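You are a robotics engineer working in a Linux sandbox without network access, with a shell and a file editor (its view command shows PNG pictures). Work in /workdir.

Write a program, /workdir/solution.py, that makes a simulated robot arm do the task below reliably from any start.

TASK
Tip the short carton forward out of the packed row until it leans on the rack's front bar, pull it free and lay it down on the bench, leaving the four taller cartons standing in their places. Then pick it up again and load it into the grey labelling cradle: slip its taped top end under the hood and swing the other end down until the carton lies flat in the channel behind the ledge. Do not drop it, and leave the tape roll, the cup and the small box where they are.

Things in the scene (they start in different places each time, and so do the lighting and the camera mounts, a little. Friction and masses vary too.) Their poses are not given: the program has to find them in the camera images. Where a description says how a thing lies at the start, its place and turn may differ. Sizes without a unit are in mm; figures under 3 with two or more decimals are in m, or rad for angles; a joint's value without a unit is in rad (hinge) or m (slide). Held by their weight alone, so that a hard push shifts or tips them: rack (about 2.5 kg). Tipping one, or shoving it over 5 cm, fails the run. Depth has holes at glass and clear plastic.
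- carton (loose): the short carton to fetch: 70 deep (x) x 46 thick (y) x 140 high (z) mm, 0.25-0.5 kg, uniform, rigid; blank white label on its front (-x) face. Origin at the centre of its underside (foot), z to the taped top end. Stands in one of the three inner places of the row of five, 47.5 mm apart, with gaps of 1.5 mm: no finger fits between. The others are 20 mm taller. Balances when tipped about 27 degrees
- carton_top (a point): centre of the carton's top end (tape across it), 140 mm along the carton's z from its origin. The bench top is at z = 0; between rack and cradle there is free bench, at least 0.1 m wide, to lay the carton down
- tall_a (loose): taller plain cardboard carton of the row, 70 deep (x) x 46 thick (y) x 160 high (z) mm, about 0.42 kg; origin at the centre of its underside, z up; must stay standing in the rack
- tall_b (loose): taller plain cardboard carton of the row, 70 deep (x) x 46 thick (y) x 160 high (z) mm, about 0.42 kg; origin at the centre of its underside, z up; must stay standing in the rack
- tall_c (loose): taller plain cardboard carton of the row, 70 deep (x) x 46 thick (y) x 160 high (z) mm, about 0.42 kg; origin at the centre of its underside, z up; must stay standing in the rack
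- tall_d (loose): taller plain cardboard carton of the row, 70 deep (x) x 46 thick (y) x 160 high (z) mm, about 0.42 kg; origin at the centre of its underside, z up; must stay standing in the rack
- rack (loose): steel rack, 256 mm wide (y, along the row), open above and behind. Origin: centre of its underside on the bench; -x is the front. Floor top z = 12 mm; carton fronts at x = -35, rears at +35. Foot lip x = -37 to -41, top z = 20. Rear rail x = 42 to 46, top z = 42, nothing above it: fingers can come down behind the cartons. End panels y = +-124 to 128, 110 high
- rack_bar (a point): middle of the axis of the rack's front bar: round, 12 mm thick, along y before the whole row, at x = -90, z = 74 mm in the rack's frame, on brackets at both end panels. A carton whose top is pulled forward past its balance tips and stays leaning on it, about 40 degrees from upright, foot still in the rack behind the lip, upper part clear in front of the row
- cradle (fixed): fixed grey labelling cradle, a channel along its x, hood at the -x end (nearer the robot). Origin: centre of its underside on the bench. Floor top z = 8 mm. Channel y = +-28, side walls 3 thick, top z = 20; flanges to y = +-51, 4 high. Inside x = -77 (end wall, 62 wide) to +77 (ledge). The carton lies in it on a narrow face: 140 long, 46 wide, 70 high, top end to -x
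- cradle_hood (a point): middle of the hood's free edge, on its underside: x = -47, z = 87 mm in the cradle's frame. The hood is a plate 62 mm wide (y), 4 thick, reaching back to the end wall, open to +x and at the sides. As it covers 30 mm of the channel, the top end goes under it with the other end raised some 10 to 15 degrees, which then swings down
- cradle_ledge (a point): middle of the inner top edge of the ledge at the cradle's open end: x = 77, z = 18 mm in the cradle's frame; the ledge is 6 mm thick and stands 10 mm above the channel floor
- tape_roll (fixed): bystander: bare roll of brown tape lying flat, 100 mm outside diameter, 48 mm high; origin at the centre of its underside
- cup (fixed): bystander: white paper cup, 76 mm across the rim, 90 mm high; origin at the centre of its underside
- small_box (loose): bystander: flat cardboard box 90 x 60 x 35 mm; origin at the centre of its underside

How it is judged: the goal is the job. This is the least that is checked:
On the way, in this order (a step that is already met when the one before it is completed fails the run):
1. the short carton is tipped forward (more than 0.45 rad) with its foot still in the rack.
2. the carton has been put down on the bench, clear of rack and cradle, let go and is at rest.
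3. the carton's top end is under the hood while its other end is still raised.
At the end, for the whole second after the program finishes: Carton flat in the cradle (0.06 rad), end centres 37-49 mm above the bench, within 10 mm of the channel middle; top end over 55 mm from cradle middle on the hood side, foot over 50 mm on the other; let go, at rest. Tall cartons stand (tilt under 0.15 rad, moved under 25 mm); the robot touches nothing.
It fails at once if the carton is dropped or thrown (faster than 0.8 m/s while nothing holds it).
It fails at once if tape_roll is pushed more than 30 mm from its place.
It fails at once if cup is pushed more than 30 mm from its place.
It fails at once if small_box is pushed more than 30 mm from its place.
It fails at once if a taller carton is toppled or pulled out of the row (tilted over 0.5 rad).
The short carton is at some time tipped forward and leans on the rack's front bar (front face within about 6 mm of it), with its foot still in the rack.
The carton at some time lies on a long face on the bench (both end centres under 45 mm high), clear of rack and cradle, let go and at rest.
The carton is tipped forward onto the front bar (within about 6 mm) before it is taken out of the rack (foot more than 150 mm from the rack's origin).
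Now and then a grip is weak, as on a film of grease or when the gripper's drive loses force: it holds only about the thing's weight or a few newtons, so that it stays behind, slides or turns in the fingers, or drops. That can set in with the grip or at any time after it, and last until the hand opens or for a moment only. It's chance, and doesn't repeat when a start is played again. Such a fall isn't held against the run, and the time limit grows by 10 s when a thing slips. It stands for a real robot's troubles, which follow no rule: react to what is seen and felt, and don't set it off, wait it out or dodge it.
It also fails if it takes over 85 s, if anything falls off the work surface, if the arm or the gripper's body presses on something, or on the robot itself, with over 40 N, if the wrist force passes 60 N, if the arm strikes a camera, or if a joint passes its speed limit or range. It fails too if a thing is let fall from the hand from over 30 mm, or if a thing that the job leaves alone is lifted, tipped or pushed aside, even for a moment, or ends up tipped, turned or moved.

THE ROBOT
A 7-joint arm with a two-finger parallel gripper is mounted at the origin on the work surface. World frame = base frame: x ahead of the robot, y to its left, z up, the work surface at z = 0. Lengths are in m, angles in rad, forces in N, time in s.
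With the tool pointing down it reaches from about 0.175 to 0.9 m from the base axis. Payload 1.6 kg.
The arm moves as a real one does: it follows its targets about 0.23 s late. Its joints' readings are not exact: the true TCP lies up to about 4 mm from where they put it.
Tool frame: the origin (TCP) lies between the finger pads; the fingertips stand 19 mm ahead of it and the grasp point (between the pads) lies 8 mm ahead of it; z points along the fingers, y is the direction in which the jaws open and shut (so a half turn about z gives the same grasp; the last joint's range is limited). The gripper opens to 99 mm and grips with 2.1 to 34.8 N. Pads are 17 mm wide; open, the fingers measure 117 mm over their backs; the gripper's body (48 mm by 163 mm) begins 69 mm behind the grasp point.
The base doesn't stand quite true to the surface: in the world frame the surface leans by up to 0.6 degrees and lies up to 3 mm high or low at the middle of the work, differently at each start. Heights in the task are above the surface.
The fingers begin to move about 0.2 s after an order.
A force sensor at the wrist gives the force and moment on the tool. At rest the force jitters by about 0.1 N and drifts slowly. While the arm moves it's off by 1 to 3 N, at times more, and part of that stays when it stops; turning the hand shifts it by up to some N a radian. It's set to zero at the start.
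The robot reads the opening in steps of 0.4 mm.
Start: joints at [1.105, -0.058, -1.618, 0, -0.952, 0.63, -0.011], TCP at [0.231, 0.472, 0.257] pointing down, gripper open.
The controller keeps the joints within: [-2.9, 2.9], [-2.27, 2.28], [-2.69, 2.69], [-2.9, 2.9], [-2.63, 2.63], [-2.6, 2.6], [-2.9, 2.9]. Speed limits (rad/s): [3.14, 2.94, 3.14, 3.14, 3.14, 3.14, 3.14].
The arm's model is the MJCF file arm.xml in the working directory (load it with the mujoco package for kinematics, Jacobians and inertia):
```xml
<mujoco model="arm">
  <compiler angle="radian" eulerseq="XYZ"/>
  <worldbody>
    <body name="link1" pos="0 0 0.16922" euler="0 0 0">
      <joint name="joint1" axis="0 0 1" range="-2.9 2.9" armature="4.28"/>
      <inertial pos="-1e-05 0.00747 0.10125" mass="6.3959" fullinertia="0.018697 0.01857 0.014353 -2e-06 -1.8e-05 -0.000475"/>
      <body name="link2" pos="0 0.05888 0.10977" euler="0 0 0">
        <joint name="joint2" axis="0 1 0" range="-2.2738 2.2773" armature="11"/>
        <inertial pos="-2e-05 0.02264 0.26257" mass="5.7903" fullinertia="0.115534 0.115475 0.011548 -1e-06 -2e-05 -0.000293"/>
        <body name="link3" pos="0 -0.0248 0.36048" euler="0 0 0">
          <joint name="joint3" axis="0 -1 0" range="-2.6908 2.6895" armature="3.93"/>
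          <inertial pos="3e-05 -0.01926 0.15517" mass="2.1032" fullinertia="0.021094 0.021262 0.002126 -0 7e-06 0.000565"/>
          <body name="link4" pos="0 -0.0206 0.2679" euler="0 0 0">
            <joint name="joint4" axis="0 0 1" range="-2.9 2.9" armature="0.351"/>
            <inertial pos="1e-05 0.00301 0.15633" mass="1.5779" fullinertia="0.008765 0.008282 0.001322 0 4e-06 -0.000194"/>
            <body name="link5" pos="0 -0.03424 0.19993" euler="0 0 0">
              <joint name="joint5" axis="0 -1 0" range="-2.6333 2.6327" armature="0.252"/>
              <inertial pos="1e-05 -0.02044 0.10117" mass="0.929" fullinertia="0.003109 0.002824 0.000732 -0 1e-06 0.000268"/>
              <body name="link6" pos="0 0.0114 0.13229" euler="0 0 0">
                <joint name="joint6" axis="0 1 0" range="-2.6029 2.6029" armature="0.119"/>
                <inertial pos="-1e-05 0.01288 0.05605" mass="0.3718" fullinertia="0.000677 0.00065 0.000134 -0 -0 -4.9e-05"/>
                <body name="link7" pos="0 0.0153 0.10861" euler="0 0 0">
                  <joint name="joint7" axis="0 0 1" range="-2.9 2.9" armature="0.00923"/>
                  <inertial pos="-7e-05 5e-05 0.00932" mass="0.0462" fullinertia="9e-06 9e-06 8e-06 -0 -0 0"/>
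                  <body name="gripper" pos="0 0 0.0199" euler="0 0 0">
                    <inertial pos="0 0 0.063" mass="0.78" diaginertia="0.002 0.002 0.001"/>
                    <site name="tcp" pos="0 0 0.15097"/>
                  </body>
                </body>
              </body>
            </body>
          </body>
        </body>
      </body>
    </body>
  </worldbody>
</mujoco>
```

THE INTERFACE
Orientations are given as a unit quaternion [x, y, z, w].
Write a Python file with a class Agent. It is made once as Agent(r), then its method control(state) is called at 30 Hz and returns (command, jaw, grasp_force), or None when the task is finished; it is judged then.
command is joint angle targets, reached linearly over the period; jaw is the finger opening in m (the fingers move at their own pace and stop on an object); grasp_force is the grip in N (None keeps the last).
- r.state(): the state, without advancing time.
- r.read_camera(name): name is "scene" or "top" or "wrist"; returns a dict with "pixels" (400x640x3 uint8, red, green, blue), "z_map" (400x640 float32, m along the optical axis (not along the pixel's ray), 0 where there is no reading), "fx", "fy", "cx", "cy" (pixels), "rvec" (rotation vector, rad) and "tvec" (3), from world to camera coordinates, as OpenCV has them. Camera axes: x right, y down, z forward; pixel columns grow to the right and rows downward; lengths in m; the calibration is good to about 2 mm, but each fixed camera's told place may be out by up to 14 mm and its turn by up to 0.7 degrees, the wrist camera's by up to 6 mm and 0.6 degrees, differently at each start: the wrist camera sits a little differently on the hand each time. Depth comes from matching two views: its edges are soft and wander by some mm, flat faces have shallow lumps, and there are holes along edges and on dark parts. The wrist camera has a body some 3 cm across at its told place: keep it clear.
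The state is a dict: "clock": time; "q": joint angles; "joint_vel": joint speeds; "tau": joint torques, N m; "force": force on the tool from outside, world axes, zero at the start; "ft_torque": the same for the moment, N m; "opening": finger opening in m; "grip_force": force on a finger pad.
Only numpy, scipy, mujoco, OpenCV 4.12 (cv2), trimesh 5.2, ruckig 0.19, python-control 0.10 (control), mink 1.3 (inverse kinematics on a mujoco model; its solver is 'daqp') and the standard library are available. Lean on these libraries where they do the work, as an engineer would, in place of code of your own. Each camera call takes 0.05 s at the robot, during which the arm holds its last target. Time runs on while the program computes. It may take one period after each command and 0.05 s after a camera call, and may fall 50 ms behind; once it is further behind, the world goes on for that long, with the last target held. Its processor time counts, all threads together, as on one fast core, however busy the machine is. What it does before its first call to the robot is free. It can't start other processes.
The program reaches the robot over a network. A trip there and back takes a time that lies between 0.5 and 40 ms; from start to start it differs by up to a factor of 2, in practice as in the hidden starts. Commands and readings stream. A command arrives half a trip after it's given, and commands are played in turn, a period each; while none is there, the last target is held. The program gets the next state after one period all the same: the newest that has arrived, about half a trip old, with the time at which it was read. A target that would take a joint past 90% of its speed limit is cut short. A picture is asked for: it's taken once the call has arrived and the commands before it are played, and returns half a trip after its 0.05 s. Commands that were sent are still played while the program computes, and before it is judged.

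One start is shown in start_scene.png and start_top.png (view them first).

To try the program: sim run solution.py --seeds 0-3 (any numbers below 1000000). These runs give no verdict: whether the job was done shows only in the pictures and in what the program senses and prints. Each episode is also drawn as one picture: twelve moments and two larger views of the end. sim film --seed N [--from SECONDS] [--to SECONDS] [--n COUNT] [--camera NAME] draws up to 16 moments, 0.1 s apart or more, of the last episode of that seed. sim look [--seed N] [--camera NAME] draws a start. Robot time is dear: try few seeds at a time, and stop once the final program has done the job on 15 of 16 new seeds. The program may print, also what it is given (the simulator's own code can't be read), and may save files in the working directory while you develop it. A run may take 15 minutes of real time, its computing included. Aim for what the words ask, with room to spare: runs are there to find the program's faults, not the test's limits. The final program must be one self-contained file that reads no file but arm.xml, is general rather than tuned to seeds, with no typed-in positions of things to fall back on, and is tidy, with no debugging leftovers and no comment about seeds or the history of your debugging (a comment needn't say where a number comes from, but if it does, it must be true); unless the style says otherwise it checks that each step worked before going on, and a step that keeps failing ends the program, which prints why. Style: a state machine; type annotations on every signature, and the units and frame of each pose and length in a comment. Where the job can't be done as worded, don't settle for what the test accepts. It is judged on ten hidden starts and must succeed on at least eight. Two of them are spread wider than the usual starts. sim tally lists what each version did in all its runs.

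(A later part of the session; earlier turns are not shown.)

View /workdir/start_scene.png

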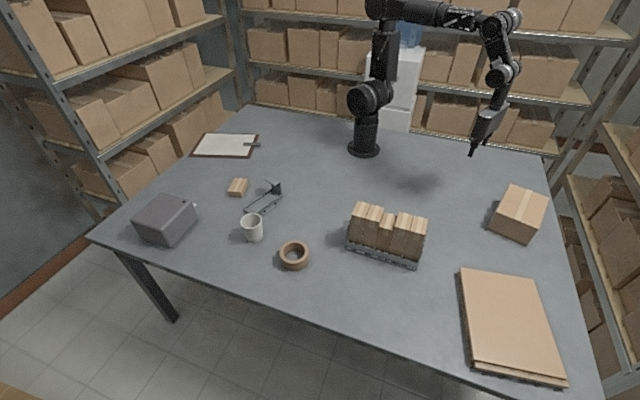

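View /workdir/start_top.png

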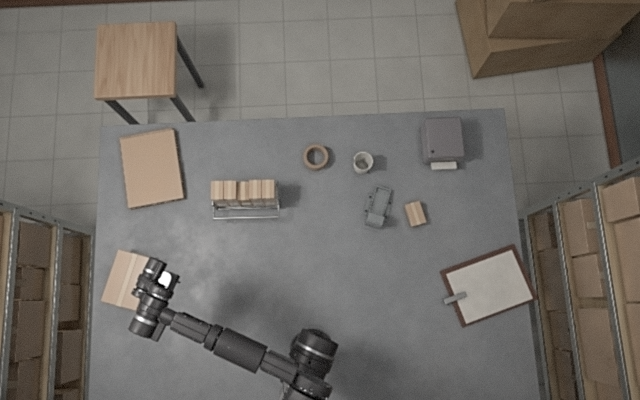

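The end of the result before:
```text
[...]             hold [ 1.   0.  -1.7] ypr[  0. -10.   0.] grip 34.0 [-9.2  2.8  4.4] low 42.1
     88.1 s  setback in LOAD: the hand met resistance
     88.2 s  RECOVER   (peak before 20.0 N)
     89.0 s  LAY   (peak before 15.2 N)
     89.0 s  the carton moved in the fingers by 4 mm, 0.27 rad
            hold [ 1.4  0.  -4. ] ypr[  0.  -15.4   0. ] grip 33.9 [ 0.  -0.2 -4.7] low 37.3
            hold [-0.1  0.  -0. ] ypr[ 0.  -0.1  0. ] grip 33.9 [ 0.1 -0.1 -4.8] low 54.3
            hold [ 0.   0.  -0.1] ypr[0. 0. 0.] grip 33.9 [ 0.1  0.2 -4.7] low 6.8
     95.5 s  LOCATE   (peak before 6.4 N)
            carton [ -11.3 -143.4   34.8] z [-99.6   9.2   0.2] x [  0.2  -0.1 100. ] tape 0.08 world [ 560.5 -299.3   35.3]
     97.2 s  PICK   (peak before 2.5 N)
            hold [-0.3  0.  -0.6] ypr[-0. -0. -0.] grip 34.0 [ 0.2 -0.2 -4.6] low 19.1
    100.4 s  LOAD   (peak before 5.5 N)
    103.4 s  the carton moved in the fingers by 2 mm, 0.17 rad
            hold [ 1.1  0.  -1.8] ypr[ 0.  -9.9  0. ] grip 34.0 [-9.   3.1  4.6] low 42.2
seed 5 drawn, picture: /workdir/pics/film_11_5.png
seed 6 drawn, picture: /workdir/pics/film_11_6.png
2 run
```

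View /workdir/pics/film_11_6.png

View /workdir/pics/film_11_5.png

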